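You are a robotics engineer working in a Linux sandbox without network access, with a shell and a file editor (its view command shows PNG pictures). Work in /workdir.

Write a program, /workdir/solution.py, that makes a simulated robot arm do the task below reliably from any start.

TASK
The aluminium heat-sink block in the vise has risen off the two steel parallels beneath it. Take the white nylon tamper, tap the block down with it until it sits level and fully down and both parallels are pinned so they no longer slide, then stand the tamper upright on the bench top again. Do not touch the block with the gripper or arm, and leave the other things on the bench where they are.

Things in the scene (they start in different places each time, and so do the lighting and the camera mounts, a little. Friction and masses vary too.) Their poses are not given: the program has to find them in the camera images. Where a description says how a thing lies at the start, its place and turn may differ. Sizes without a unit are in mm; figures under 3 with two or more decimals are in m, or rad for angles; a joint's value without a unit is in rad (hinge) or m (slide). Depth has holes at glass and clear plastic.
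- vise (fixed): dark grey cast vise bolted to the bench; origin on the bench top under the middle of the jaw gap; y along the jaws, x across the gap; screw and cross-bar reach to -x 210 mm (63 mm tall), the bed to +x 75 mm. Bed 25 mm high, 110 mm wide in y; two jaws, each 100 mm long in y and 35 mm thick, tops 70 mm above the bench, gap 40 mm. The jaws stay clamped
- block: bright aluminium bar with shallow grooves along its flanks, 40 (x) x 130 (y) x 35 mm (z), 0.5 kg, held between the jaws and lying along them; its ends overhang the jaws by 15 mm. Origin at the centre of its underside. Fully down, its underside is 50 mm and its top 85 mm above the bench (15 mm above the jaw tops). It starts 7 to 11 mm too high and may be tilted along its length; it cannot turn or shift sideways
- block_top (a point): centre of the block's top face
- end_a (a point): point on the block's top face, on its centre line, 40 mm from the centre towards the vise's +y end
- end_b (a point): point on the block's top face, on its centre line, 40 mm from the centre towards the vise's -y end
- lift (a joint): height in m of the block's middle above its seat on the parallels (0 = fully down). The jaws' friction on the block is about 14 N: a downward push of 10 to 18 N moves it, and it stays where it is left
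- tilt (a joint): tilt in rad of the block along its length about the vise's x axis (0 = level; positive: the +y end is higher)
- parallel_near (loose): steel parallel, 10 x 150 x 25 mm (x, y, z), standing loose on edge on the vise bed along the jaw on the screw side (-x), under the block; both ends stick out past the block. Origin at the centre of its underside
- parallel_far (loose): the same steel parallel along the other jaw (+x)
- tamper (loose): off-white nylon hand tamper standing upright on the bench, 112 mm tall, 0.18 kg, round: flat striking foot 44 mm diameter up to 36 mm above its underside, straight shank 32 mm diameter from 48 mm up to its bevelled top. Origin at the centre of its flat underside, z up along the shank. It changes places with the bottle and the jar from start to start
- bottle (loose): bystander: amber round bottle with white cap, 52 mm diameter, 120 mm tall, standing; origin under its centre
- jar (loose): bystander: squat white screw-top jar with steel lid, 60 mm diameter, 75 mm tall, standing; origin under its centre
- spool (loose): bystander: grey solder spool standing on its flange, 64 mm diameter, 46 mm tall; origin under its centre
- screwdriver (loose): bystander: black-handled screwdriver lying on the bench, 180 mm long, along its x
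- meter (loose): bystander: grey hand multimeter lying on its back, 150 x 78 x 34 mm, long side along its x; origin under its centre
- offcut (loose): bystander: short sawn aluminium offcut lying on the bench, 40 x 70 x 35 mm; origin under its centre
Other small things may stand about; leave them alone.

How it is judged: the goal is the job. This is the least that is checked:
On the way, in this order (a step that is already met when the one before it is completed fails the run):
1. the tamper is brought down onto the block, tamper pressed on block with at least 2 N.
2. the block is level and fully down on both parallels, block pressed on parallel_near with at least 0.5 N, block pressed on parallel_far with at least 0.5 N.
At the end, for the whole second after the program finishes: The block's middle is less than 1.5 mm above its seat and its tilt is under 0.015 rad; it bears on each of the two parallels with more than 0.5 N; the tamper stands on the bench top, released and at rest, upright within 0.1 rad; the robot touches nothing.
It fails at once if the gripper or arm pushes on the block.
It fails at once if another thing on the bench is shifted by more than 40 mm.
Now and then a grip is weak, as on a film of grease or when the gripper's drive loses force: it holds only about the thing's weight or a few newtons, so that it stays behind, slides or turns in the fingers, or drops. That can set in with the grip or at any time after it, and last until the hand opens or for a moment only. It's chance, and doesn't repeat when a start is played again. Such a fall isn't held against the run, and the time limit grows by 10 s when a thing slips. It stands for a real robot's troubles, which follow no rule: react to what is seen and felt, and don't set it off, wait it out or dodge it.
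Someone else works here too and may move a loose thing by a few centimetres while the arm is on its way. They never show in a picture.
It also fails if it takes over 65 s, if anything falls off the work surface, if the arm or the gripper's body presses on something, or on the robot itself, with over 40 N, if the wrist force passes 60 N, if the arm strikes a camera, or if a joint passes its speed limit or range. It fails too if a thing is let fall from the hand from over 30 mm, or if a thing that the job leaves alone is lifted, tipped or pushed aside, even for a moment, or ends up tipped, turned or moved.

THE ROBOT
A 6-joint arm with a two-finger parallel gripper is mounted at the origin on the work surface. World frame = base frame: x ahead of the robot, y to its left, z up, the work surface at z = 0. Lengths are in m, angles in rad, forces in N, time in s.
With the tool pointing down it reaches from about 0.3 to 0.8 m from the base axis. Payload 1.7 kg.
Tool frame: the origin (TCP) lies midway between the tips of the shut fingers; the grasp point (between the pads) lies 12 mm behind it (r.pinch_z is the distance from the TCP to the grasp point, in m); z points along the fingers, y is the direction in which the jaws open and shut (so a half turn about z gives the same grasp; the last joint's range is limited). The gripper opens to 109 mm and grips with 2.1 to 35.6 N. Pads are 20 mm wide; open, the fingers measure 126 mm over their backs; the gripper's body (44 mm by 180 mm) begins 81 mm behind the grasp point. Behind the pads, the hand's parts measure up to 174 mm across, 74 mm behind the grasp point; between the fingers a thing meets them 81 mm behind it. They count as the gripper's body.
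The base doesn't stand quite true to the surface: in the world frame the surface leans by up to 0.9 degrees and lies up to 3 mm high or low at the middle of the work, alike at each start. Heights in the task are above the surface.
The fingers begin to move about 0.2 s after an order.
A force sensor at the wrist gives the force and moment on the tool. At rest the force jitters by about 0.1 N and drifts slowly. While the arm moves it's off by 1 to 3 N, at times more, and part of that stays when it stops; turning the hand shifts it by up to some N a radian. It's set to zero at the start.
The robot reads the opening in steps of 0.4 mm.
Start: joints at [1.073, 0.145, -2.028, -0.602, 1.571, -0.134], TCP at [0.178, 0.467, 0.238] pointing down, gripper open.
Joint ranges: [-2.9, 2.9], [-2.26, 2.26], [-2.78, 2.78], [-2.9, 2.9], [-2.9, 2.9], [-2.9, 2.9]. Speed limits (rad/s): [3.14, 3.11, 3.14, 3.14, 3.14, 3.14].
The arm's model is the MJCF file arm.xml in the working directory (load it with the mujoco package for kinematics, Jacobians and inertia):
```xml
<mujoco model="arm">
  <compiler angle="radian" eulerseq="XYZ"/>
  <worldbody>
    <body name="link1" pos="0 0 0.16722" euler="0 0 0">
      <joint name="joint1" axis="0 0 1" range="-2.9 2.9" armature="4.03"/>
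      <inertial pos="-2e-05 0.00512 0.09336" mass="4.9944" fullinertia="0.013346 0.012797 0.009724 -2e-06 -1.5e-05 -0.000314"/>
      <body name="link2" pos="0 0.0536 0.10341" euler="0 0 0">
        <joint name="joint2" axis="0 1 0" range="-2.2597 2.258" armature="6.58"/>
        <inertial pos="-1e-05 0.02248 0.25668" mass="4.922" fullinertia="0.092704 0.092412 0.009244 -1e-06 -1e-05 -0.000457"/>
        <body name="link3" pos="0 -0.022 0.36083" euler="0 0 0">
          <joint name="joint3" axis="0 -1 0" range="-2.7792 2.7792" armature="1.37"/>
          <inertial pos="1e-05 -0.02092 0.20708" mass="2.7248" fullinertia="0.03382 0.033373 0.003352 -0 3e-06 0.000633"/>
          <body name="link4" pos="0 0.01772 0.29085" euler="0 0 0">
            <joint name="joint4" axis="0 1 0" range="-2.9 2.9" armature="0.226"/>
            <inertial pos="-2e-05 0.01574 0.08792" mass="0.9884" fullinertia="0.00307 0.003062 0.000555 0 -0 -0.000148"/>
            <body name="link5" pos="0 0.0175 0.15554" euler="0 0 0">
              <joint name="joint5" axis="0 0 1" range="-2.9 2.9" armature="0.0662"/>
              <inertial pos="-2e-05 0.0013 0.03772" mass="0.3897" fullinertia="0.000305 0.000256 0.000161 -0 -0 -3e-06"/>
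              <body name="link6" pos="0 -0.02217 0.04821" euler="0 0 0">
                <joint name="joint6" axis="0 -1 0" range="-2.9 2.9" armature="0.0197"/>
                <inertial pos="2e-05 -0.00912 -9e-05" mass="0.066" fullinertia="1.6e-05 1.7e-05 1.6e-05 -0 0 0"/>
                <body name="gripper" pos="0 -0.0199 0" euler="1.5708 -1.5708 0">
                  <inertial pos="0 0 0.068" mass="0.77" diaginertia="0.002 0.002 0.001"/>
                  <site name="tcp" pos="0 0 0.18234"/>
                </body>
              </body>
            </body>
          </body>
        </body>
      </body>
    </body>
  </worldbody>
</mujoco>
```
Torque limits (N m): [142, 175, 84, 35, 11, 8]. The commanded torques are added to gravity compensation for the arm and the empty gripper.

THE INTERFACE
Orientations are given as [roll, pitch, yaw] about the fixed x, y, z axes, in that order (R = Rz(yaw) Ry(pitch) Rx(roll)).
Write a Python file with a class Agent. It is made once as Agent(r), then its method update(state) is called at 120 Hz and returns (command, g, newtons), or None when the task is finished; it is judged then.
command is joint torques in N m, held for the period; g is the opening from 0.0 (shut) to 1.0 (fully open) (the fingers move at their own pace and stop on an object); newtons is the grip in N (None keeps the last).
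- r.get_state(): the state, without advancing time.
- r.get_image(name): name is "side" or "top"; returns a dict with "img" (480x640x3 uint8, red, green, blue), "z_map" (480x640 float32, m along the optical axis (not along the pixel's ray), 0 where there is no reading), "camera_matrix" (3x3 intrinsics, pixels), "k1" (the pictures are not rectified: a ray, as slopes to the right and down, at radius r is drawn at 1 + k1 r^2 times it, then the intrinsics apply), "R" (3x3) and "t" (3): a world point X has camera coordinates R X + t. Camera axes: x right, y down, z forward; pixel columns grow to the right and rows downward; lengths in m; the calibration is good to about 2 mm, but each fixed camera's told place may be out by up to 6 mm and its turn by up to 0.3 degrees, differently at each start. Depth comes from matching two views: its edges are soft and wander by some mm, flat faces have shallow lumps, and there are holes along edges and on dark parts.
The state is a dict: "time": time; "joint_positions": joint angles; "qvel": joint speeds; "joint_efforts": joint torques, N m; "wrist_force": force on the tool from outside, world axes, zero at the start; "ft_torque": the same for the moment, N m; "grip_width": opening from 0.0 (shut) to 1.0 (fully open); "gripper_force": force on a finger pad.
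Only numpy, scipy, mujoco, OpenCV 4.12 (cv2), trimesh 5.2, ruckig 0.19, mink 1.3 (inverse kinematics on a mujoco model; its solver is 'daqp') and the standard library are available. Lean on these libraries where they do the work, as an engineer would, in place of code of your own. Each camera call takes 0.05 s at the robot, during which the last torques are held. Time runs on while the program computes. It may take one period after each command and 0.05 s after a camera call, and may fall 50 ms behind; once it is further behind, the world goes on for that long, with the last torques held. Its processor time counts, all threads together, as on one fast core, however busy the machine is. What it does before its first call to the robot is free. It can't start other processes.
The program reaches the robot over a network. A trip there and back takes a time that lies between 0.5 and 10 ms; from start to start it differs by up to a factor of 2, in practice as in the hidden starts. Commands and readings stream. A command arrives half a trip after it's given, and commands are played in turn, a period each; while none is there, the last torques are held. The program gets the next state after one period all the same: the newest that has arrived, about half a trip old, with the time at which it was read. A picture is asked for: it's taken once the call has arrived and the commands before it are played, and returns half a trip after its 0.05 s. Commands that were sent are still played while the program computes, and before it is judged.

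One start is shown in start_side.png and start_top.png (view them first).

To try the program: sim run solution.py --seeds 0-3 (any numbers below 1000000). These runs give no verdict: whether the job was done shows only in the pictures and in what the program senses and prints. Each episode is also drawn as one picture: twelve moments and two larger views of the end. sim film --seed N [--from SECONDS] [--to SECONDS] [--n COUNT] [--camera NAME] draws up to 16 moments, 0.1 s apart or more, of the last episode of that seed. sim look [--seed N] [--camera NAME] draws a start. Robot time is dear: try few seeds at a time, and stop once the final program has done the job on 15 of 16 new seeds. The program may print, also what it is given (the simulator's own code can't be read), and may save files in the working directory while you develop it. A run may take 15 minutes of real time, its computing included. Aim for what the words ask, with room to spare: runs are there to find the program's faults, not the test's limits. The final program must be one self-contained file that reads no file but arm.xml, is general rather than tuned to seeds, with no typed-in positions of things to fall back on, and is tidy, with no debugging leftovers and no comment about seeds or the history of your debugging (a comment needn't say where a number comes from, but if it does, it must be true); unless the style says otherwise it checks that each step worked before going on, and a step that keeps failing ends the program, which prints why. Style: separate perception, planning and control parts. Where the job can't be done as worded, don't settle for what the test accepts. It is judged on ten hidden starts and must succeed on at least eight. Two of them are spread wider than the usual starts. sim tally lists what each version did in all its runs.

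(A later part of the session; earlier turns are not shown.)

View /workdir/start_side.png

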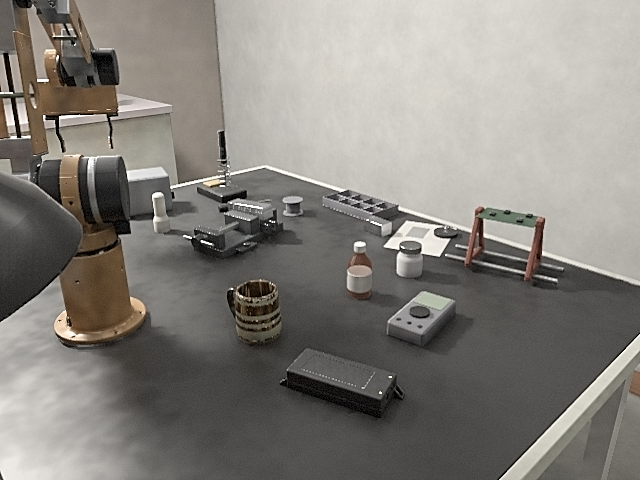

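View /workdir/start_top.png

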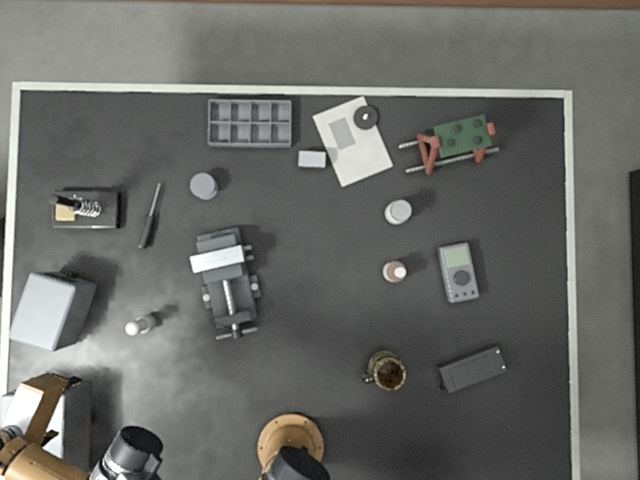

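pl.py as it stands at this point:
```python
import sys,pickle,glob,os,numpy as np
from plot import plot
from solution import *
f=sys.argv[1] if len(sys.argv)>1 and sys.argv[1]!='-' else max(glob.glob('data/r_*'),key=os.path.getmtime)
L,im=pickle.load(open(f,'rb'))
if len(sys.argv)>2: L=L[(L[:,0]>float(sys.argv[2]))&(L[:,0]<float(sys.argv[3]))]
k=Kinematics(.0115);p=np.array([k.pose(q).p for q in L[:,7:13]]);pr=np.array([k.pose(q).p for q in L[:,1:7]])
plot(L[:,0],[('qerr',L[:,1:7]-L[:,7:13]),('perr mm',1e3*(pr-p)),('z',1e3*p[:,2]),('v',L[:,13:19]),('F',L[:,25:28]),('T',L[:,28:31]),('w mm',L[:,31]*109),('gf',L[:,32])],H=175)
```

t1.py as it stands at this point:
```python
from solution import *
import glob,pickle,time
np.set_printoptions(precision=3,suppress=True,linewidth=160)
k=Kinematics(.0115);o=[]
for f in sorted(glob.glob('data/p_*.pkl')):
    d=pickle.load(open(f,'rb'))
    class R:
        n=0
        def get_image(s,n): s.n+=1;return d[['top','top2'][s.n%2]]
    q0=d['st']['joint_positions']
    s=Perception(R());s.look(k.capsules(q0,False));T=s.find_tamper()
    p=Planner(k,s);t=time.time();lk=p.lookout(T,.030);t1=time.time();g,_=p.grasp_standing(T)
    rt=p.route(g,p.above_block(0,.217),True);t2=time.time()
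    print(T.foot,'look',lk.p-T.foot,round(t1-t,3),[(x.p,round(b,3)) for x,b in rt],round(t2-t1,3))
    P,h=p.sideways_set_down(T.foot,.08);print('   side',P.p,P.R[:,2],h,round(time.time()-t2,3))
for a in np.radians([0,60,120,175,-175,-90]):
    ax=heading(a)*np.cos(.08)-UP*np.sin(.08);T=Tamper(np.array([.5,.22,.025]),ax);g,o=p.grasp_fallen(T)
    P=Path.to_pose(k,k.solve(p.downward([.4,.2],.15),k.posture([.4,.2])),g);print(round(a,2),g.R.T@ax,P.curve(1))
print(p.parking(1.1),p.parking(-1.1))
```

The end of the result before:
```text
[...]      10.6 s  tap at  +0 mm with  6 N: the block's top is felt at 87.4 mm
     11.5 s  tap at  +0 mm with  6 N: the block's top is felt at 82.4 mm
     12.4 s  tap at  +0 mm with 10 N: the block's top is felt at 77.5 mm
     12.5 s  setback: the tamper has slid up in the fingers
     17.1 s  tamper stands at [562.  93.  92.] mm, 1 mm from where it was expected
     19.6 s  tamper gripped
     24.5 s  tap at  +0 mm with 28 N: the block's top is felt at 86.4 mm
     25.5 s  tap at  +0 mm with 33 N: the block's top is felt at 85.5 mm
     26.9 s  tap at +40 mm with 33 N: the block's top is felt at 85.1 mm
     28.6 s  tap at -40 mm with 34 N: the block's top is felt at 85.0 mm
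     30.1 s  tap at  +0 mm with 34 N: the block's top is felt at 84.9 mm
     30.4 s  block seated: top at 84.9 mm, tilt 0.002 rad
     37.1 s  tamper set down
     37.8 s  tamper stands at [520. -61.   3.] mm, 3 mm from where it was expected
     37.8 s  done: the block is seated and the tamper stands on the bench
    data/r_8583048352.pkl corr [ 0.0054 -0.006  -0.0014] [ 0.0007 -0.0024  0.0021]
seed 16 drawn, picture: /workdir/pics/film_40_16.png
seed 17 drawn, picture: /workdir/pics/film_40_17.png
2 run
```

```bash
cd /workdir; sim film --seed 15 --from 25.5 --to 36.5 --n 16; python pl.py data/r_8532686083.pkl 24 38
```

View /workdir/pics/part_3_15.png

View /workdir/a.png

```text
picture: /workdir/pics/part_3_15.png
```

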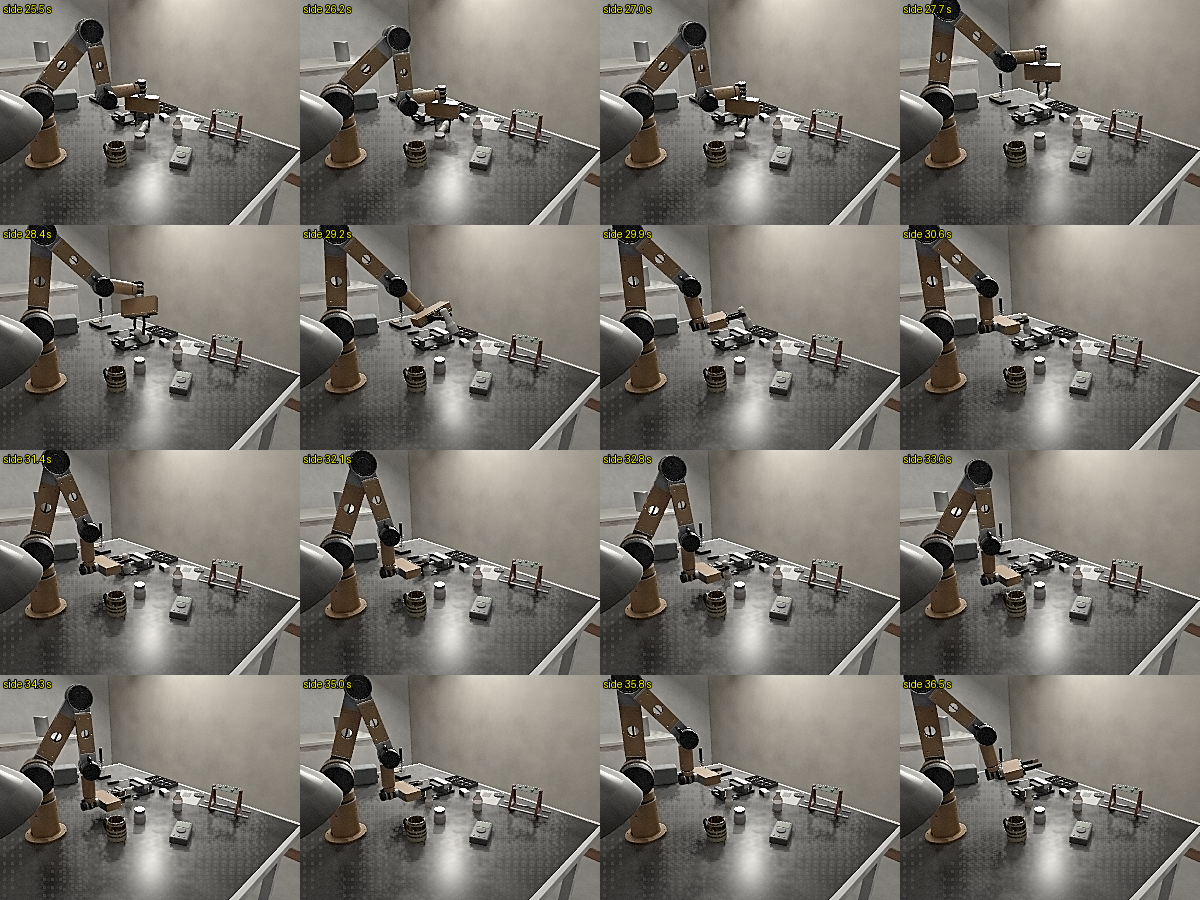

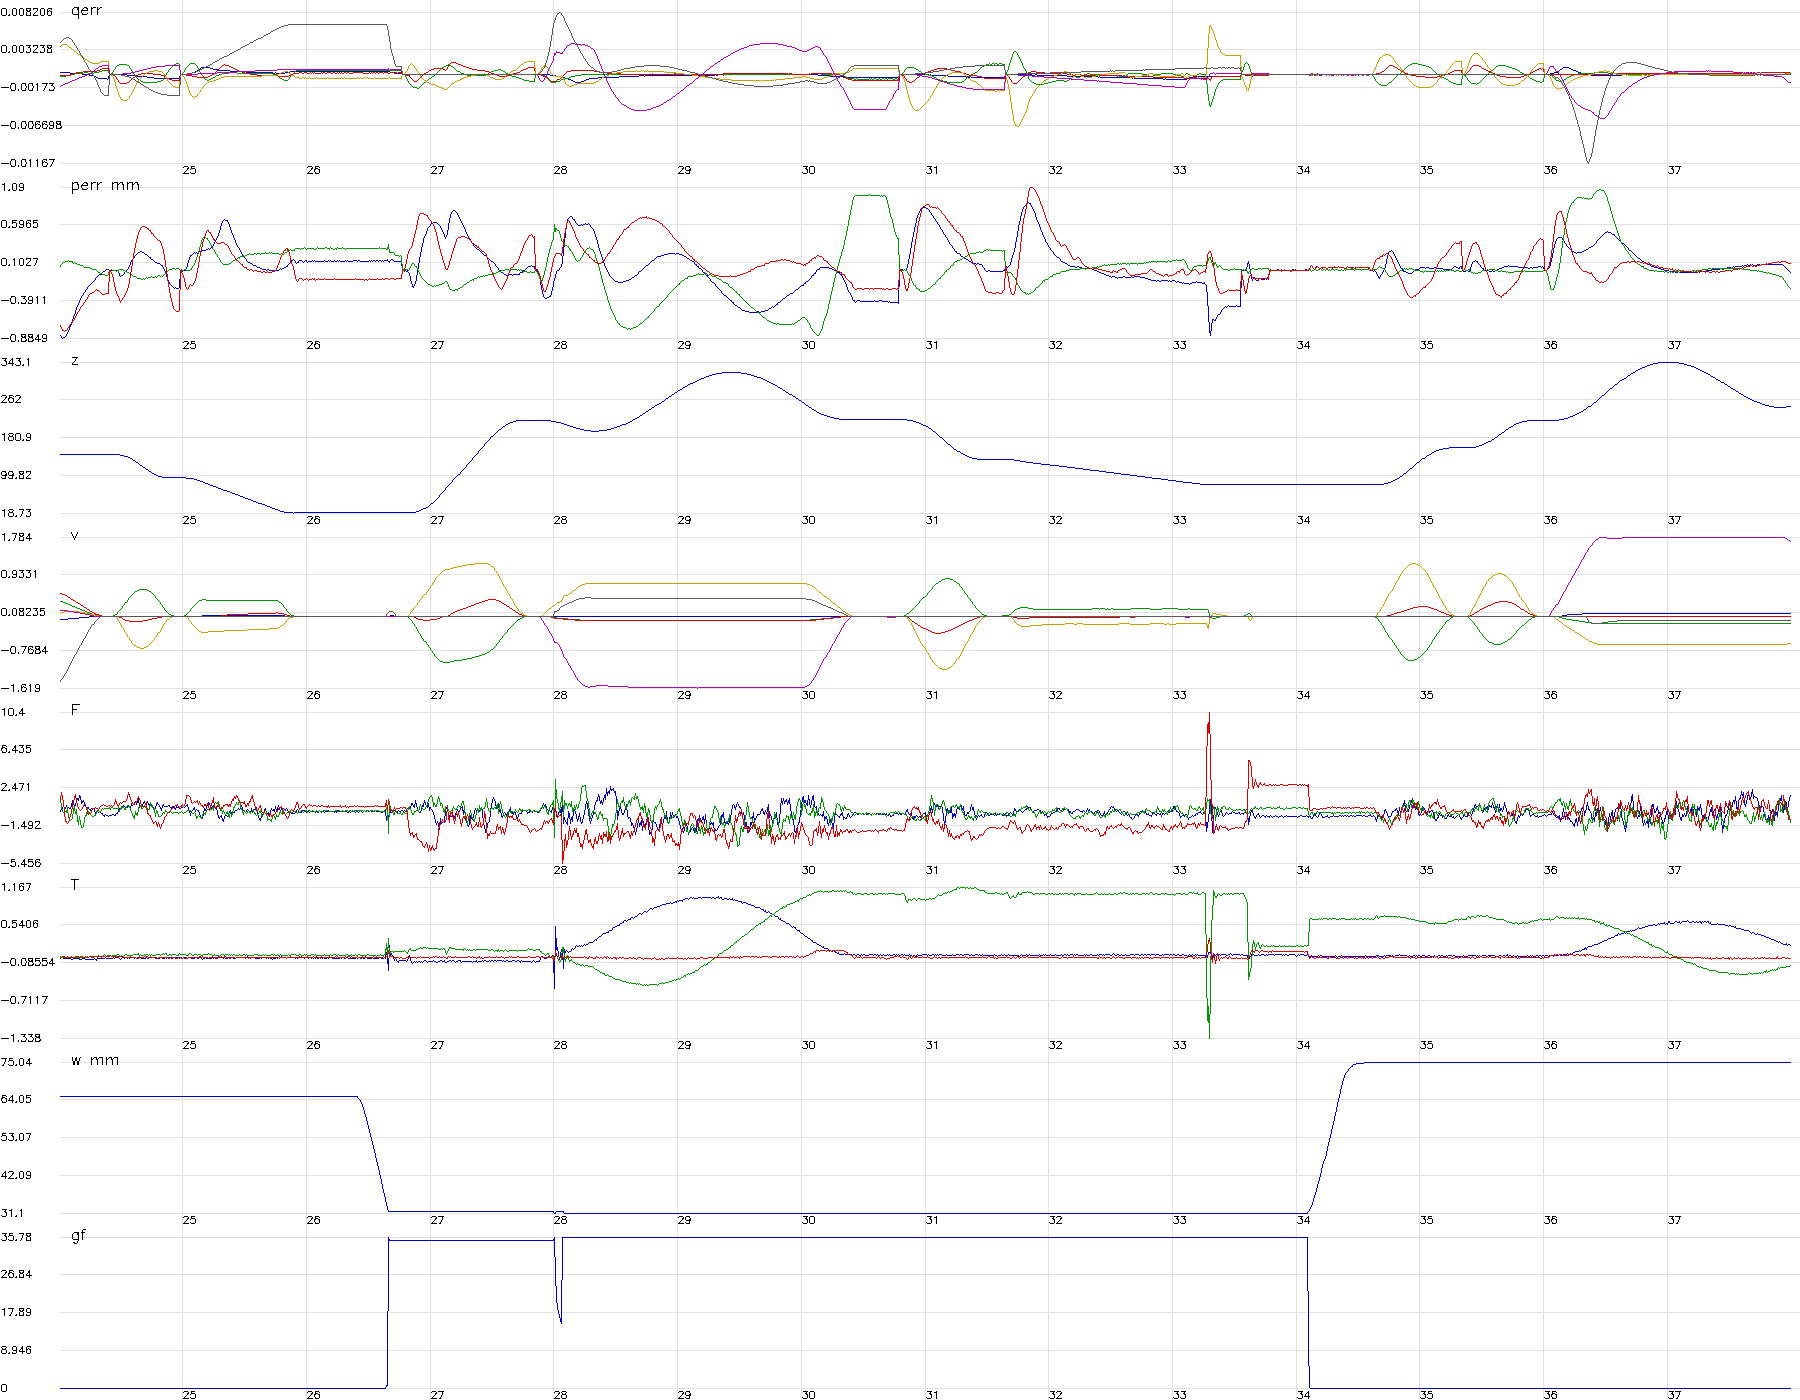

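```bash
cd /workdir; cat > t6.py <<'E'
from solution import *
import glob,pickle
k=Kinematics(.0115);lo=[];fail=0;n=0
for f in sorted(glob.glob('data/p_*.pkl')):
    d=pickle.load(open(f,'rb'))
    class R:
        def get_image(s,n): return d['top']
    s=Perception(R());s.look(k.capsules(d['st']['joint_positions']));T=s.find_tamper();p=Planner(k,s)
    for xy in ([.45,-.2],[.65,.1],[.4,.3],[.7,-.2]):
      P,h=p.sideways_set_down(np.array(xy),.08)
      for tw in (-2.9,-2,-1,0,1,2,2.65):
        q0=k.solve(p.downward(xy,.22),k.posture(xy));q=Path.to_pose(k,q0,p.downward(xy,.22,tw)).curve(1);z=[]
        for u in np.linspace(0,1,20):
            qq=q+(h-q)*u;H=k.pose(qq);z.append([min(min(a[2],b[2])-r for a,b,r in k.capsules(qq)[3:]),(H.p+.08*H.R[:,0])[2]-.022])
        lo.append(np.min(z,0))
print(np.percentile(lo,[0,5,50],axis=0))
E
python t6.py; sed -n '1,48p;395,1100p' solution.py; awk 'length>120' solution.py
```

```text
[[0.12849615 0.10224721]
 [0.13457446 0.10999395]
 [0.1610418  0.11786984]]
"""Tap a block down onto its parallels with a hand tamper, then stand the tamper on the bench.

Perception  finds the bench, block, tamper and obstacles in the top camera's depth.
Planning    chooses grasps, routes and a set-down spot and turns them into joint paths.
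Control     follows the paths with torques and watches the wrist force and the fingers.
Agent       runs the job step by step, checks each step and recovers from slips.
"""
from collections import deque
from copy import deepcopy
from dataclasses import dataclass

import cv2
import mink
import mujoco
import numpy as np
import ruckig
from scipy import ndimage
from scipy.interpolate import CubicSpline
from scipy.spatial.transform import Rotation, Slerp

cv2.setNumThreads(1)

PERIOD = 1 / 120
UP = np.array([0.0, 0.0, 1.0])

TAMPER_HEIGHT = 0.112
FOOT_RADIUS = 0.022
SHANK_WIDTH = 0.032
BLOCK_LENGTH, BLOCK_WIDTH = 0.130, 0.040
SEATED_TOP = 0.085
JAW_TOP = 0.070
END_OFFSET = 0.040

FULL_OPENING = 0.109
FULL_GRIP = 35.6
FINGER_THICKNESS = 0.009
PAD_WIDTH = 0.020
TIP_REACH = 0.012                        # of the fingertips beyond the grasp point
BODY_WIDTH, BODY_LENGTH = 0.044, 0.180
BODY_BOTTOM, BODY_TOP = 0.074, 0.171     # behind the grasp point

GRASP_HEIGHT = 0.070                     # of the grasp point above the tamper's underside
GRASP_OPENING = 0.075
SLIDE_ROOM = 0.055                       # kept free under a carried tamper, in case it slides


class Failure(Exception):
    """The job can't go on."""
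            view = View(shots, self.rays, self.correction)
        view.hide(capsules)
        self.view, self.bench = view, view.bench
        self.map.update(view)
        if self.block is None:
            self.block = find_block(view)

    def find_tamper(self):
        tamper = find_standing_tamper(self.view)
        if tamper is None:
            tamper = find_fallen_tamper(self.view, self.background)
        if tamper is not None:
            self.map.erase(tamper, self.background)
            self.background = deepcopy(self.map)
        return tamper


# -------------------------------------------------------------------- planning

class Kinematics:
    """The arm's model, with poses given at the grasp point."""
    JOINT_MARGIN = 0.03

    def __init__(self, pinch_z):
        self.model = mujoco.MjModel.from_xml_path("arm.xml")
        self.model.opt.gravity[:] = 0
        self.model.site_pos[0, 2] -= pinch_z
        self.model.site_sameframe[0] = 0
        self.model.opt.disableflags |= int(mujoco.mjtDisableBit.mjDSBL_CONSTRAINT)
        self.limits = self.model.jnt_range[:, 1] - self.JOINT_MARGIN
        self.data = mujoco.MjData(self.model)
        self.configuration = mink.Configuration(self.model)
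        self.task = mink.FrameTask("tcp", "site", position_cost=1.0, orientation_cost=0.3, lm_damping=0.01)

    def pose(self, q):
        self.data.qpos[:] = q
        mujoco.mj_kinematics(self.model, self.data)
        return Pose(self.data.site_xpos[0].copy(), self.data.site_xmat[0].reshape(3, 3).copy())

    def solve(self, pose, q):
        """Joint angles near q that give this pose, or None if it's out of reach."""
        self.configuration.update(q)
        self.task.set_target(mink.SE3.from_rotation_and_translation(mink.SO3.from_matrix(pose.R), pose.p))
        for _ in range(25):
            if np.linalg.norm(self.task.compute_error(self.configuration)) < 2e-5:
                q = self.configuration.q
                return q if np.all(abs(q) < self.limits) else None
            step = mink.solve_ik(self.configuration, [self.task], 1.0, "daqp", damping=1e-8, limits=[])
            self.configuration.integrate_inplace(step * min(1.0, 0.4 / max(abs(step).max(), 1e-9)), 1.0)
        return None

    @staticmethod
    def posture(p, forearm=np.pi / 2, roll=np.pi / 2):
        """Elbow-up joint angles from which to solve for a hand near p; forearm is link 4's angle from upright."""
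        return np.array([azimuth(p), 0.4, -1.9, forearm - 2.3, roll, 0.0])

    def capsules(self, q, holding=False):
        """The robot's rough outline, as (end, end, radius)."""
        hand = self.pose(q)
        base, shoulder, elbow, wrist, cuff, knuckle = self.data.xpos[1:7].copy()
        side, down = hand.R[:, 1], hand.R[:, 2]
        parts = [(base * [1, 1, 0], shoulder, 0.10), (shoulder, elbow, 0.11), (elbow, wrist, 0.11),
                 (wrist, cuff, 0.042), (knuckle, knuckle - 0.07 * down, 0.028)]
        for behind in np.linspace(BODY_BOTTOM, BODY_TOP, 4):
            parts.append((hand.p - behind * down - 0.075 * side, hand.p - behind * down + 0.075 * side, 0.027))
        for behind in np.linspace(0, BODY_BOTTOM, 4)[:-1]:
            parts.append((hand.p - behind * down - 0.055 * side, hand.p - behind * down + 0.055 * side, 0.016))
        if holding:
            parts.append((hand.p, hand.p + GRASP_HEIGHT * down, FOOT_RADIUS + 0.008))
        return parts


def sweep(a, b, shares, bulge=0.0):
    """Points from a to b that curve round the base, bowed sideways by bulge, and their azimuths."""
    ends = [np.array([np.hypot(p[0], p[1]), azimuth(p), p[2]]) for p in (a, b)]
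    reach, angle, z = (ends[0] + np.outer(shares, ends[1] - ends[0])).T
    points = np.c_[reach * np.cos(angle), reach * np.sin(angle), z]
    if bulge:
        points += np.outer(4 * shares * (1 - shares) * bulge, unit(np.cross(UP, b - a)))
    return points, angle


class Path:
    """A joint-space curve q(s), 0 <= s <= 1, through evenly spaced knots."""
    JOINT_SPEED = 1.8
    JOINT_ACCELERATION = 5.0

    def __init__(self, kinematics, knots):
        self.curve = CubicSpline(np.linspace(0, 1, len(knots)), knots)
        shares = np.linspace(0, 1, 12)
        points = [kinematics.pose(q).p for q in self.curve(shares)]
        self.length = max(np.linalg.norm(np.diff(points, axis=0), axis=1).sum(), 1e-4)
        self.joint_travel = max(abs(self.curve(shares, 1)).max(), 1e-4)

    @classmethod
    def to_pose(cls, kinematics, q, goal, bulge=0.0):
        """Sweep the hand from where q has it to the goal."""
        start = kinematics.pose(q)
        turn = Rotation.from_matrix(goal.R @ start.R.T).magnitude()
        shares = np.linspace(0, 1, 4 + int(np.linalg.norm(goal.p - start.p) / 0.05 + turn / 0.4))
        points, angles = sweep(start.p, goal.p, shares, bulge)
        swing = Rotation.from_rotvec(np.outer(angles, UP))
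        turns = swing * Slerp([0, 1], swing[[0, -1]].inv() * Rotation.from_matrix([start.R, goal.R]))(shares)
        knots = [q]
        for p, R in zip(points[1:], turns[1:].as_matrix()):
            knots.append(kinematics.solve(Pose(p, R), knots[-1]))
            if knots[-1] is None:
                raise Setback(f"{p.round(3)} is out of reach")
        return cls(kinematics, knots)

    def at(self, s, rate, acceleration=0.0):
        slope = self.curve(s, 1)
        return self.curve(s), slope * rate, slope * acceleration + self.curve(s, 2) * rate ** 2

    def timing(self, speed, acceleration):
        """Jerk-limited profile of s within the given limits for the hand and those for the joints."""
        request = ruckig.InputParameter(1)
        request.current_position, request.target_position = [0.0], [1.0]
        request.max_velocity = [min(speed / self.length, self.JOINT_SPEED / self.joint_travel)]
        request.max_acceleration = [min(acceleration / self.length, self.JOINT_ACCELERATION / self.joint_travel)]
        request.max_jerk = [8 * request.max_acceleration[0]]
        profile = ruckig.Trajectory(1)
        ruckig.Ruckig(1).calculate(request, profile)
        return profile


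def gap_to_ray(a, b, origin, direction):
    """Least distance between the segment from a to b and a line of sight."""
    a, b = (p - origin - ((p - origin) @ direction) * direction for p in (a, b))
    share = np.clip(-a @ (b - a) / max((b - a) @ (b - a), 1e-12), 0, 1)
    return np.linalg.norm(a + share * (b - a))


class Planner:
    """Chooses hand poses and routes from the height map."""
    MARGIN = 0.020
    TURNING_HEIGHT = 0.27                # where the wrist can be swung about freely

    def __init__(self, kinematics, scene):
        self.kinematics = kinematics
        self.scene = scene

    def downward(self, xy, height, twist=0.0):
        """Hand square to the bench; at zero twist the jaws open across the line to the base."""
        bench = self.scene.bench
        z = -bench.normal
        y = unit(np.cross(z, heading(azimuth(xy) + twist)))
        return Pose(bench.point(xy, height), np.c_[np.cross(y, z), y, z])

    def headroom(self, holding):
        """For each cell, the lowest grasp-point height at which the hand, turned any way, clears all."""
        grid = self.scene.map
        body = grid.tallest_within(BODY_LENGTH / 2 + self.MARGIN) - BODY_BOTTOM + self.MARGIN
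        fingers = grid.tallest_within(GRASP_OPENING / 2 + FINGER_THICKNESS + self.MARGIN) + TIP_REACH + self.MARGIN
        load = grid.tallest_within(FOOT_RADIUS + self.MARGIN) + GRASP_HEIGHT + SLIDE_ROOM
        return np.maximum(np.maximum(body, fingers), load if holding else 0.0)

    def route(self, start, goal, holding):
        """(pose, bulge) legs that lead up, across and down; a load is steered round things rather than over them."""
        grid, bench = self.scene.map, self.scene.bench
        shares = np.linspace(0, 1, 80)
        bulge = self.detour(start.p, goal.p, shares) if holding else 0.0
        level = self.headroom(holding)[grid.cells(sweep(start.p, goal.p, shares, bulge)[0])].max()
        legs = []
        if bench.height(start.p) < level - 0.008:
            legs.append((Pose(bench.point(start.p, level), start.R), 0.0))
        if bench.height(goal.p) < level - 0.008:
            return legs + [(Pose(bench.point(goal.p, level), goal.R), bulge), (goal, 0.0)]
        return legs + [(goal, bulge)]

    def detour(self, a, b, shares):
        """The sideways bow that best trades length against time spent over things, bystanders above all."""
        grid = self.scene.map
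        near_block = np.linalg.norm(grid.xy - self.scene.block.xy, axis=-1) < 0.11
        toll = 1 + 2.0 * (grid.tallest_within(0.04) > 0.012) + 5.0 * ((grid.tallest_within(0.06) > 0.04) & ~near_block)

        def cost(bulge):
            points, _ = sweep(a, b, shares, bulge)
            reach = np.hypot(points[:, 0], points[:, 1])
            if bulge and not (0.36 < reach.min() and reach.max() < 0.74):
                return np.inf
            return np.linalg.norm(np.diff(points, axis=0), axis=1) @ toll[grid.cells(points[1:])]

        return min(np.linalg.norm((b - a)[:2]) * np.arange(-4, 5) / 10, key=cost)

    def lookout(self, tamper, margin):
        """The nearest pose above the tamper from which the arm leaves the camera's view of it free."""
        bench, grid = self.scene.bench, self.scene.map
        headroom = self.headroom(False)
        targets = [tamper.top] if tamper.upright else [tamper.top, tamper.foot]
        centre = np.mean(targets, axis=0)
        sights = [(p, unit(self.scene.view.eye - p)) for p in targets]
        q = self.kinematics.posture(centre)
        for distance in np.arange(0.05, 0.22, 0.01):
            for angle in np.radians([180, 135, -135, 90, -90]):
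                xy = (centre + distance * heading(azimuth(centre) + angle))[:2]
                if not 0.32 < np.linalg.norm(xy) < 0.76:
                    continue
                pose = self.downward(xy, max(bench.height(tamper.top) + 0.035, 0.145, headroom[grid.cells(xy)]))
                solution = self.kinematics.solve(pose, q)
                if solution is None:
                    continue
                q = solution
                if all(gap_to_ray(a, b, *sight) > radius + margin
                       for a, b, radius in self.kinematics.capsules(q) for sight in sights):
                    return pose
        raise Setback("there is no place to look at the tamper from")

    def parking(self, angle):
        """Joint angles with the hand high and drawn in, at this azimuth."""
        pose = self.downward(0.36 * heading(angle)[:2], self.TURNING_HEIGHT)
        return self.kinematics.solve(pose, self.kinematics.posture(pose.p))

    def hand_clearance(self, pose, opening, underneath):
        """Least gap between the hand, on its way in along its own axis, and the things about it."""
        grid = self.scene.map
        near = (grid.height > 0.010) & (abs(grid.xy - pose.p[:2]).max(-1) < 0.16)
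        tops = np.c_[grid.xy[near], grid.height[near] + pose.p[2] - self.scene.bench.height(pose.p)]
        x, y, z = ((tops - pose.p) @ pose.R).T

        def gap(half_x, half_y, front):
            sideways = np.hypot(np.maximum(abs(x) - half_x, 0), np.maximum(abs(y) - half_y, 0))
            return sideways[z < front + underneath].min(initial=1.0)

        return min(gap(PAD_WIDTH / 2, opening / 2 + FINGER_THICKNESS, TIP_REACH),
                   gap(BODY_WIDTH / 2, BODY_LENGTH / 2, -BODY_BOTTOM))

    def roomiest(self, poses, penalties, openings, underneath):
        for opening in openings:
            gaps = np.array([self.hand_clearance(pose, opening, underneath) for pose in poses])
            best = np.argmax(np.minimum(gaps, 0.04) - penalties)
            if gaps[best] > 0.005:
                return poses[best], opening
        raise Setback("there is no room for the fingers beside the tamper")

    def grasp_standing(self, tamper):
        """Grasp from above along the shank, and the opening to come down with."""
        height = self.scene.bench.height(tamper.foot) + GRASP_HEIGHT
        twists = np.radians(np.arange(-90, 91, 15))
        poses = [self.downward(tamper.foot, height, twist) for twist in twists]
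        return self.roomiest(poses, 0.004 * abs(twists), (GRASP_OPENING, 0.055), 0.012)

    def grasp_fallen(self, tamper):
        """Grasp from above across the shank, with the tool's -x axis up the shank, and the opening."""
        bench = self.scene.bench
        twist = (azimuth(tamper.axis) - azimuth(tamper.top)) % (2 * np.pi) - np.pi
        twist = np.clip(twist, -2.95, 2.68)             # what the last joint's range allows
        stations = np.array([0.080, 0.070, 0.090, 0.062, 0.097])
        poses = []
        for station in stations:
            p = tamper.foot + station * tamper.axis
            pose = self.downward(p, max(bench.height(p) + 0.002, 0.020), twist)
            pitch = Rotation.from_rotvec(-np.arcsin(tamper.axis @ bench.normal) * pose.R[:, 1])
            poses.append(Pose(pose.p, pitch.as_matrix() @ pose.R))
        return self.roomiest(poses, 0.1 * abs(stations - stations[0]), (0.065, 0.055, 0.046), 0.002)

    def above_block(self, along, height):
        """Hand over the block's centre line, jaws opening across the block."""
        block = self.scene.block
        xy = block.xy + along * block.along[:2]
        twist = (azimuth(block.along) - azimuth(xy)) % np.pi - np.pi / 2
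< truncated lines 313-432 >
...ied(self):
        return self.holding and self.width < SHANK_WIDTH - 0.008

    def check_load(self):
        if self.emptied:
            self.holding = False
            raise Setback("the tamper slipped out of the fingers")

    def move(self, goal, bulge=0.0, **limits):
        """Move the hand to a pose."""
        yield from self.rest()
        yield from self.follow(Path.to_pose(self.kinematics, self.q.copy(), goal, bulge), **limits)

    def swing(self, q, **limits):
        """Move straight in joint space. Turning the hand shifts the force reading, so the guard is coarse."""
        yield from self.rest()
        yield from self.follow(Path(self.kinematics, [self.q.copy(), q]), bump=18.0, **limits)

    def follow(self, path, speed=0.5, bump=BUMP_FORCE):
        """Run along a path; stop and raise Setback on an unexpected force or if the load is lost."""
        profile = path.timing(speed, self.ACCELERATION)
        self.tare = np.mean(self.forces, axis=0)
        for t in np.arange(PERIOD, profile.duration + PERIOD, PERIOD):
            (s,), (rate,), (rate_change,) = profile.at_time(min(t, profile.duration))
            if self.emptied:
                yield from self.brake(path, s, rate, 0.25)
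                self.check_load()
            if np.linalg.norm(self.force(5)) > bump:
                yield from self.brake(path, s, rate, 0.05)
                raise Setback("the hand met something on its way")
            yield self.track(*path.at(s, rate, rate_change))
        yield from self.settle()

    def brake(self, path, s, rate, seconds):
        steps = round(seconds / PERIOD)
        for remaining in np.linspace(1, 0, steps):
            s = min(s + rate * remaining * PERIOD, 1.0)
            yield self.track(*path.at(s, rate * remaining * (s < 1), -rate / seconds * (s < 1)))
        yield from self.halt()

    def settle(self):
        for _ in range(30):
            if abs(self.target - self.q).max() < 0.004:
                break
            yield self.track(self.target)

    def press(self, direction, travel, force, speed, drive=np.inf):
        """Advance until the force is met and held, the travel is used up, or the contact has given way by drive.

        Returns the hand's place at first contact (None without one) and whether the force was met.
        """
        yield from self.rest()
        path = Path.to_pose(self.kinematics, self.q.copy(), self.kinematics.pose(self.target).moved(travel * direction))
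        yield from self.zero_force()
        s = velocity = push = 0.0
        contact, firm = None, 0
        for _ in range(round((travel / speed + 2.5) / PERIOD)):
            self.check_load()
            resistance = -self.force() @ direction
            here = self.pose.p
            if resistance < 1.5:
                contact = None
            elif contact is None and resistance > 3.0:
                contact = here
            firm = firm + 1 if resistance > force else 0
            if firm >= (12 if force > 10 else 2):
                return contact, True
            if s >= 1 or (contact is not None and (here - contact) @ direction > drive):
                break
            wanted = speed * np.clip(1 - resistance / (1.2 * force), -0.5, 1)
            velocity = min(wanted, velocity + 0.4 * PERIOD)
            s = min(s + velocity * PERIOD / path.length, 1.0)
            push += 0.15 * (0.7 * max(resistance, 0.0) - push)
            yield self.track(*path.at(s, velocity / path.length), push=push)
        return contact, False

    def set_fingers(self, opening):
        """Order an opening and wait until the fingers have got there or stopped on something."""
        self.opening = opening
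        widths = deque(maxlen=12)
        for step in range(round(1.6 / PERIOD)):
            widths.append(self.width)
            if step > 0.55 / PERIOD and np.ptp(widths) < 0.0005:
                break
            yield self.track(self.target)


# ------------------------------------------------------------------------- job

class Agent:
    TAP_FORCE = 28.0                     # well above what moves the block, well below the wrist's limit
    TAP_SPEED = 0.030
    TAP_DRIVE = 0.004                    # the most that one tap drives the block down
    TAP_LIFT = 0.006
    TOUCH_FORCE = 4.0
    BEARING_FORCE = 1.5                  # read at rest, where the sensor is quiet
    SLIP_FORCE = 5.0                     # what gives way under less than this is the grip, not the block
    HEIGHT_TOLERANCE = 0.005
    TILT_TOLERANCE = 0.012
    MAX_SETBACKS = 6

    def __init__(self, r):
        self.kinematics = Kinematics(r.pinch_z)
        self.arm = Arm(self.kinematics)
        self.scene = Perception(r)
        self.planner = Planner(self.kinematics, self.scene)
        self.seated = False
        self.crosswise = False           # the tamper is held across the fingers, not along them
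        self.foot_reach = GRASP_HEIGHT   # from the grasp point to the held tamper's underside
        self.opening = GRASP_OPENING     # how far there is room to open the fingers
        self.steps = self.run()

    def update(self, state):
        self.arm.sense(state)
        return next(self.steps, None)

    def say(self, text):
        print(f"{self.arm.state['time']:5.1f} s  {text}")

    def run(self):
        try:
            for setbacks in range(self.MAX_SETBACKS):
                try:
                    if setbacks:
                        yield from self.recover()
                    yield from self.work()
                    self.say("done: the block is seated and the tamper stands on the bench")
                    return
                except Setback as setback:
                    self.say(f"setback: {setback}")
            raise Failure("too many setbacks")
        except Failure as failure:
            self.say(f"giving up: {failure}")
            yield from self.arm.rest()

    def work(self):
        """Do what is left of the job, starting with an empty hand."""
        yield from self.look()
        tamper = self.scene.find_tamper()
        if tamper is None:
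            raise Setback("the tamper isn't in the picture")
        for _ in range(4):
            tamper = yield from self.inspect(tamper)
            if self.seated and tamper.upright and self.scene.bench.height(tamper.foot) < 0.005:
                return
            yield from self.pick(tamper)
            if not (self.seated or self.crosswise):
                yield from self.seat_block()
            tamper = yield from self.set_down()
        raise Failure("the tamper doesn't stay standing on the bench")

    def recover(self):
        """Get the hand empty and out of the camera's way."""
        if self.arm.holding:
            yield from self.set_down()
        else:
            yield from self.release()
        yield from self.park(np.copysign(0.9, -azimuth(self.arm.pose.p)))

    def park(self, angle):
        yield from self.rise(self.planner.TURNING_HEIGHT - 0.05)
        yield from self.arm.swing(self.planner.parking(angle), speed=0.7)

    def rise(self, height):
        pose = self.arm.pose
        if self.scene.bench.height(pose.p) < height - 0.005:
            yield from self.arm.move(Pose(self.scene.bench.point(pose.p, height), pose.R), speed=0.3, bump=25.0)

    def travel(self, goal):
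        holding = self.arm.holding
        yield from self.arm.rest()
        for pose, bulge in self.planner.route(self.arm.pose, goal, holding):
            yield from self.arm.move(pose, bulge, speed=0.3 if holding else 0.6)

    def look(self, calibrate=False):
        yield from self.arm.rest()
        self.scene.look(self.kinematics.capsules(self.arm.q, self.arm.holding), self.arm.pose if calibrate else None)
        if self.scene.block is None:
            raise Setback("the block isn't in the picture")

    def inspect(self, tamper):
        """Look at the tamper from as close as possible, until it is seen where it was expected."""
        self.arm.opening = GRASP_OPENING
        near, far = 0.030, 0.075
        margin = near
        for _ in range(6):
            yield from self.arm.rest()
            yield from self.travel(self.planner.lookout(tamper, margin))
            yield from self.look(calibrate=not self.scene.calibrated)
            seen = self.scene.find_tamper()
            if seen is None:
                if margin == far:
                    break
                margin = far
                continue
            shift = max(np.linalg.norm(seen.top - tamper.top), np.linalg.norm(seen.foot - tamper.foot))
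            self.say(f"tamper {'stands' if seen.upright else 'lies'} at {(1000 * seen.foot).round()} mm, "
                     f"{1000 * shift:.0f} mm from where it was expected")
            if shift < (0.015 if seen.upright else 0.008):
                return seen
            tamper, margin = seen, near
        raise Setback("the tamper can't be seen at rest from close by")

    def pick(self, tamper):
        arm, bench = self.arm, self.scene.bench
        self.crosswise = not tamper.upright
        plan = self.planner.grasp_fallen if self.crosswise else self.planner.grasp_standing
        grasp, self.opening = plan(tamper)
        arm.opening = self.opening
        approach = grasp.moved(-0.075 * grasp.R[:, 2])
        if self.crosswise:
            yield from self.rise(bench.height(approach.p))
            above = Pose(bench.point(approach.p, bench.height(arm.pose.p)), grasp.R)
            yield from arm.move(above)
        yield from arm.move(approach)
        yield from arm.move(grasp, speed=0.10, bump=5.0)
        yield from arm.set_fingers(0.0)
        if abs(arm.width - SHANK_WIDTH) > 0.003:
            raise Setback(f"the fingers closed to {1000 * arm.width:.0f} mm, not on the shank")
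        arm.holding = True
        self.opening = GRASP_OPENING
        self.foot_reach = (arm.pose.p - tamper.foot) @ tamper.axis
        self.say("tamper gripped")

    def foot_height(self, hand_point):
        return self.scene.bench.height(hand_point) - self.foot_reach

    def touch_down(self):
        """Lower the tamper from SLIDE_ROOM above a surface until it bears on it; returns the surface's apparent height."""
        arm, bench = self.arm, self.scene.bench
        lowest = bench.height(arm.pose.p) - SLIDE_ROOM - 0.018
        for speed in (0.035, 0.010, 0.008, 0.008, 0.008):
            contact, _ = yield from arm.press(-bench.normal, bench.height(arm.pose.p) - lowest, self.TOUCH_FORCE, speed)
            if contact is None:
                break
            yield from arm.hold(0.15)
            if arm.force(8) @ bench.normal > self.BEARING_FORCE:
                return self.foot_height(contact)
        raise Setback("the tamper met nothing below it")

    def let_go_to_regrip(self, reason):
        """The tamper stands on the block but has moved in the fingers: leave it there, to be taken afresh."""
        yield from self.arm.halt()
        self.arm.holding = False
        raise Setback(reason)

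    def tap(self, along):
        """One stroke on the block, from and back to just above it. Returns the top's height and if it was solid."""
        arm, normal = self.arm, self.scene.bench.normal
        start = self.planner.above_block(along, self.scene.bench.height(arm.pose.p))
        if np.linalg.norm(start.p - arm.pose.p) > 0.004:
            yield from arm.move(start, speed=0.15)
        travel = self.foot_height(start.p) - SEATED_TOP + 2 * self.HEIGHT_TOLERANCE
        _, solid = yield from arm.press(-normal, travel, self.TAP_FORCE, self.TAP_SPEED, self.TAP_DRIVE)
        top, force = self.foot_height(arm.pose.p), arm.force(8) @ normal
        self.say(f"tap at {1000 * along:+3.0f} mm with {force:2.0f} N: the block's top is felt at {1000 * top:.1f} mm")
        if force < self.SLIP_FORCE or top < SEATED_TOP - self.HEIGHT_TOLERANCE:
            yield from self.let_go_to_regrip("the tamper has slid up in the fingers")
        yield from self.lift_off()
        return top, solid

    def lift_off(self):
        yield from self.arm.move(self.arm.pose.moved(self.TAP_LIFT * self.scene.bench.normal), bump=np.inf)

    def seat_block(self):
        """Tap the middle until it is solid, then prove both ends and the middle solid, level and at seated height."""
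        block = self.scene.block
        yield from self.travel(self.planner.above_block(0, block.top + SLIDE_ROOM + self.foot_reach))
        top = yield from self.touch_down()
        if top > block.top + 0.008:
            yield from self.let_go_to_regrip("the tamper has slid down in the fingers")
        yield from self.lift_off()
        for _ in range(2):
            for _ in range(6):
                _, solid = yield from self.tap(0)
                if solid:
                    break
            proofs = []
            for along in (END_OFFSET, -END_OFFSET, 0):
                proofs.append((yield from self.tap(along)))
            (end_a, end_b, middle), solid = zip(*proofs)
            tilt = abs(end_a - end_b) / (2 * END_OFFSET)
            if all(solid) and tilt < self.TILT_TOLERANCE and middle < SEATED_TOP + self.HEIGHT_TOLERANCE:
                self.seated = True
                self.say(f"block seated: top at {1000 * middle:.1f} mm, tilt {tilt:.3f} rad")
                return
        raise Setback("the block doesn't feel level and fully down")

    def set_down(self):
        """Stand the held tamper on a free spot of the bench and let go; returns where it should now be."""
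        arm, planner, bench = self.arm, self.planner, self.scene.bench
        if self.crosswise:
            yield from self.rise(planner.TURNING_HEIGHT - 0.05)
            yield from arm.rest()
            pose, high = planner.sideways_set_down(arm.pose.p, self.foot_reach)
            yield from arm.swing(high, speed=0.3)
            yield from arm.move(pose.moved(SLIDE_ROOM * UP), speed=0.3)
        else:
            yield from self.rise(bench.height(arm.pose.p) + SLIDE_ROOM)
            yield from self.look()
            pose = planner.downward(next(planner.free_spots(arm.pose.p)), self.foot_reach)
            yield from self.travel(pose.moved(SLIDE_ROOM * bench.normal))
        yield from self.touch_down()
        yield from self.release()
        self.say("tamper set down")
        if self.crosswise:
            yield from self.park(azimuth(pose.p))
        return Tamper(bench.point(pose.p, 0.0), bench.normal)

    def release(self):
        """Open the fingers and raise them clear of the tamper."""
        arm = self.arm
        yield from arm.halt()
        arm.holding = False
        yield from arm.set_fingers(self.opening)
        yield from self.rise(min(self.scene.bench.height(arm.pose.p) + 0.08, 0.30))
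        glass = cv2.morphologyEx((~view.valid & ~view.hidden).astype(np.uint8), cv2.MORPH_OPEN, np.ones((4, 4), np.uint8))
        """Lower the tamper from SLIDE_ROOM above a surface until it bears on it; returns the surface's apparent height."""
```

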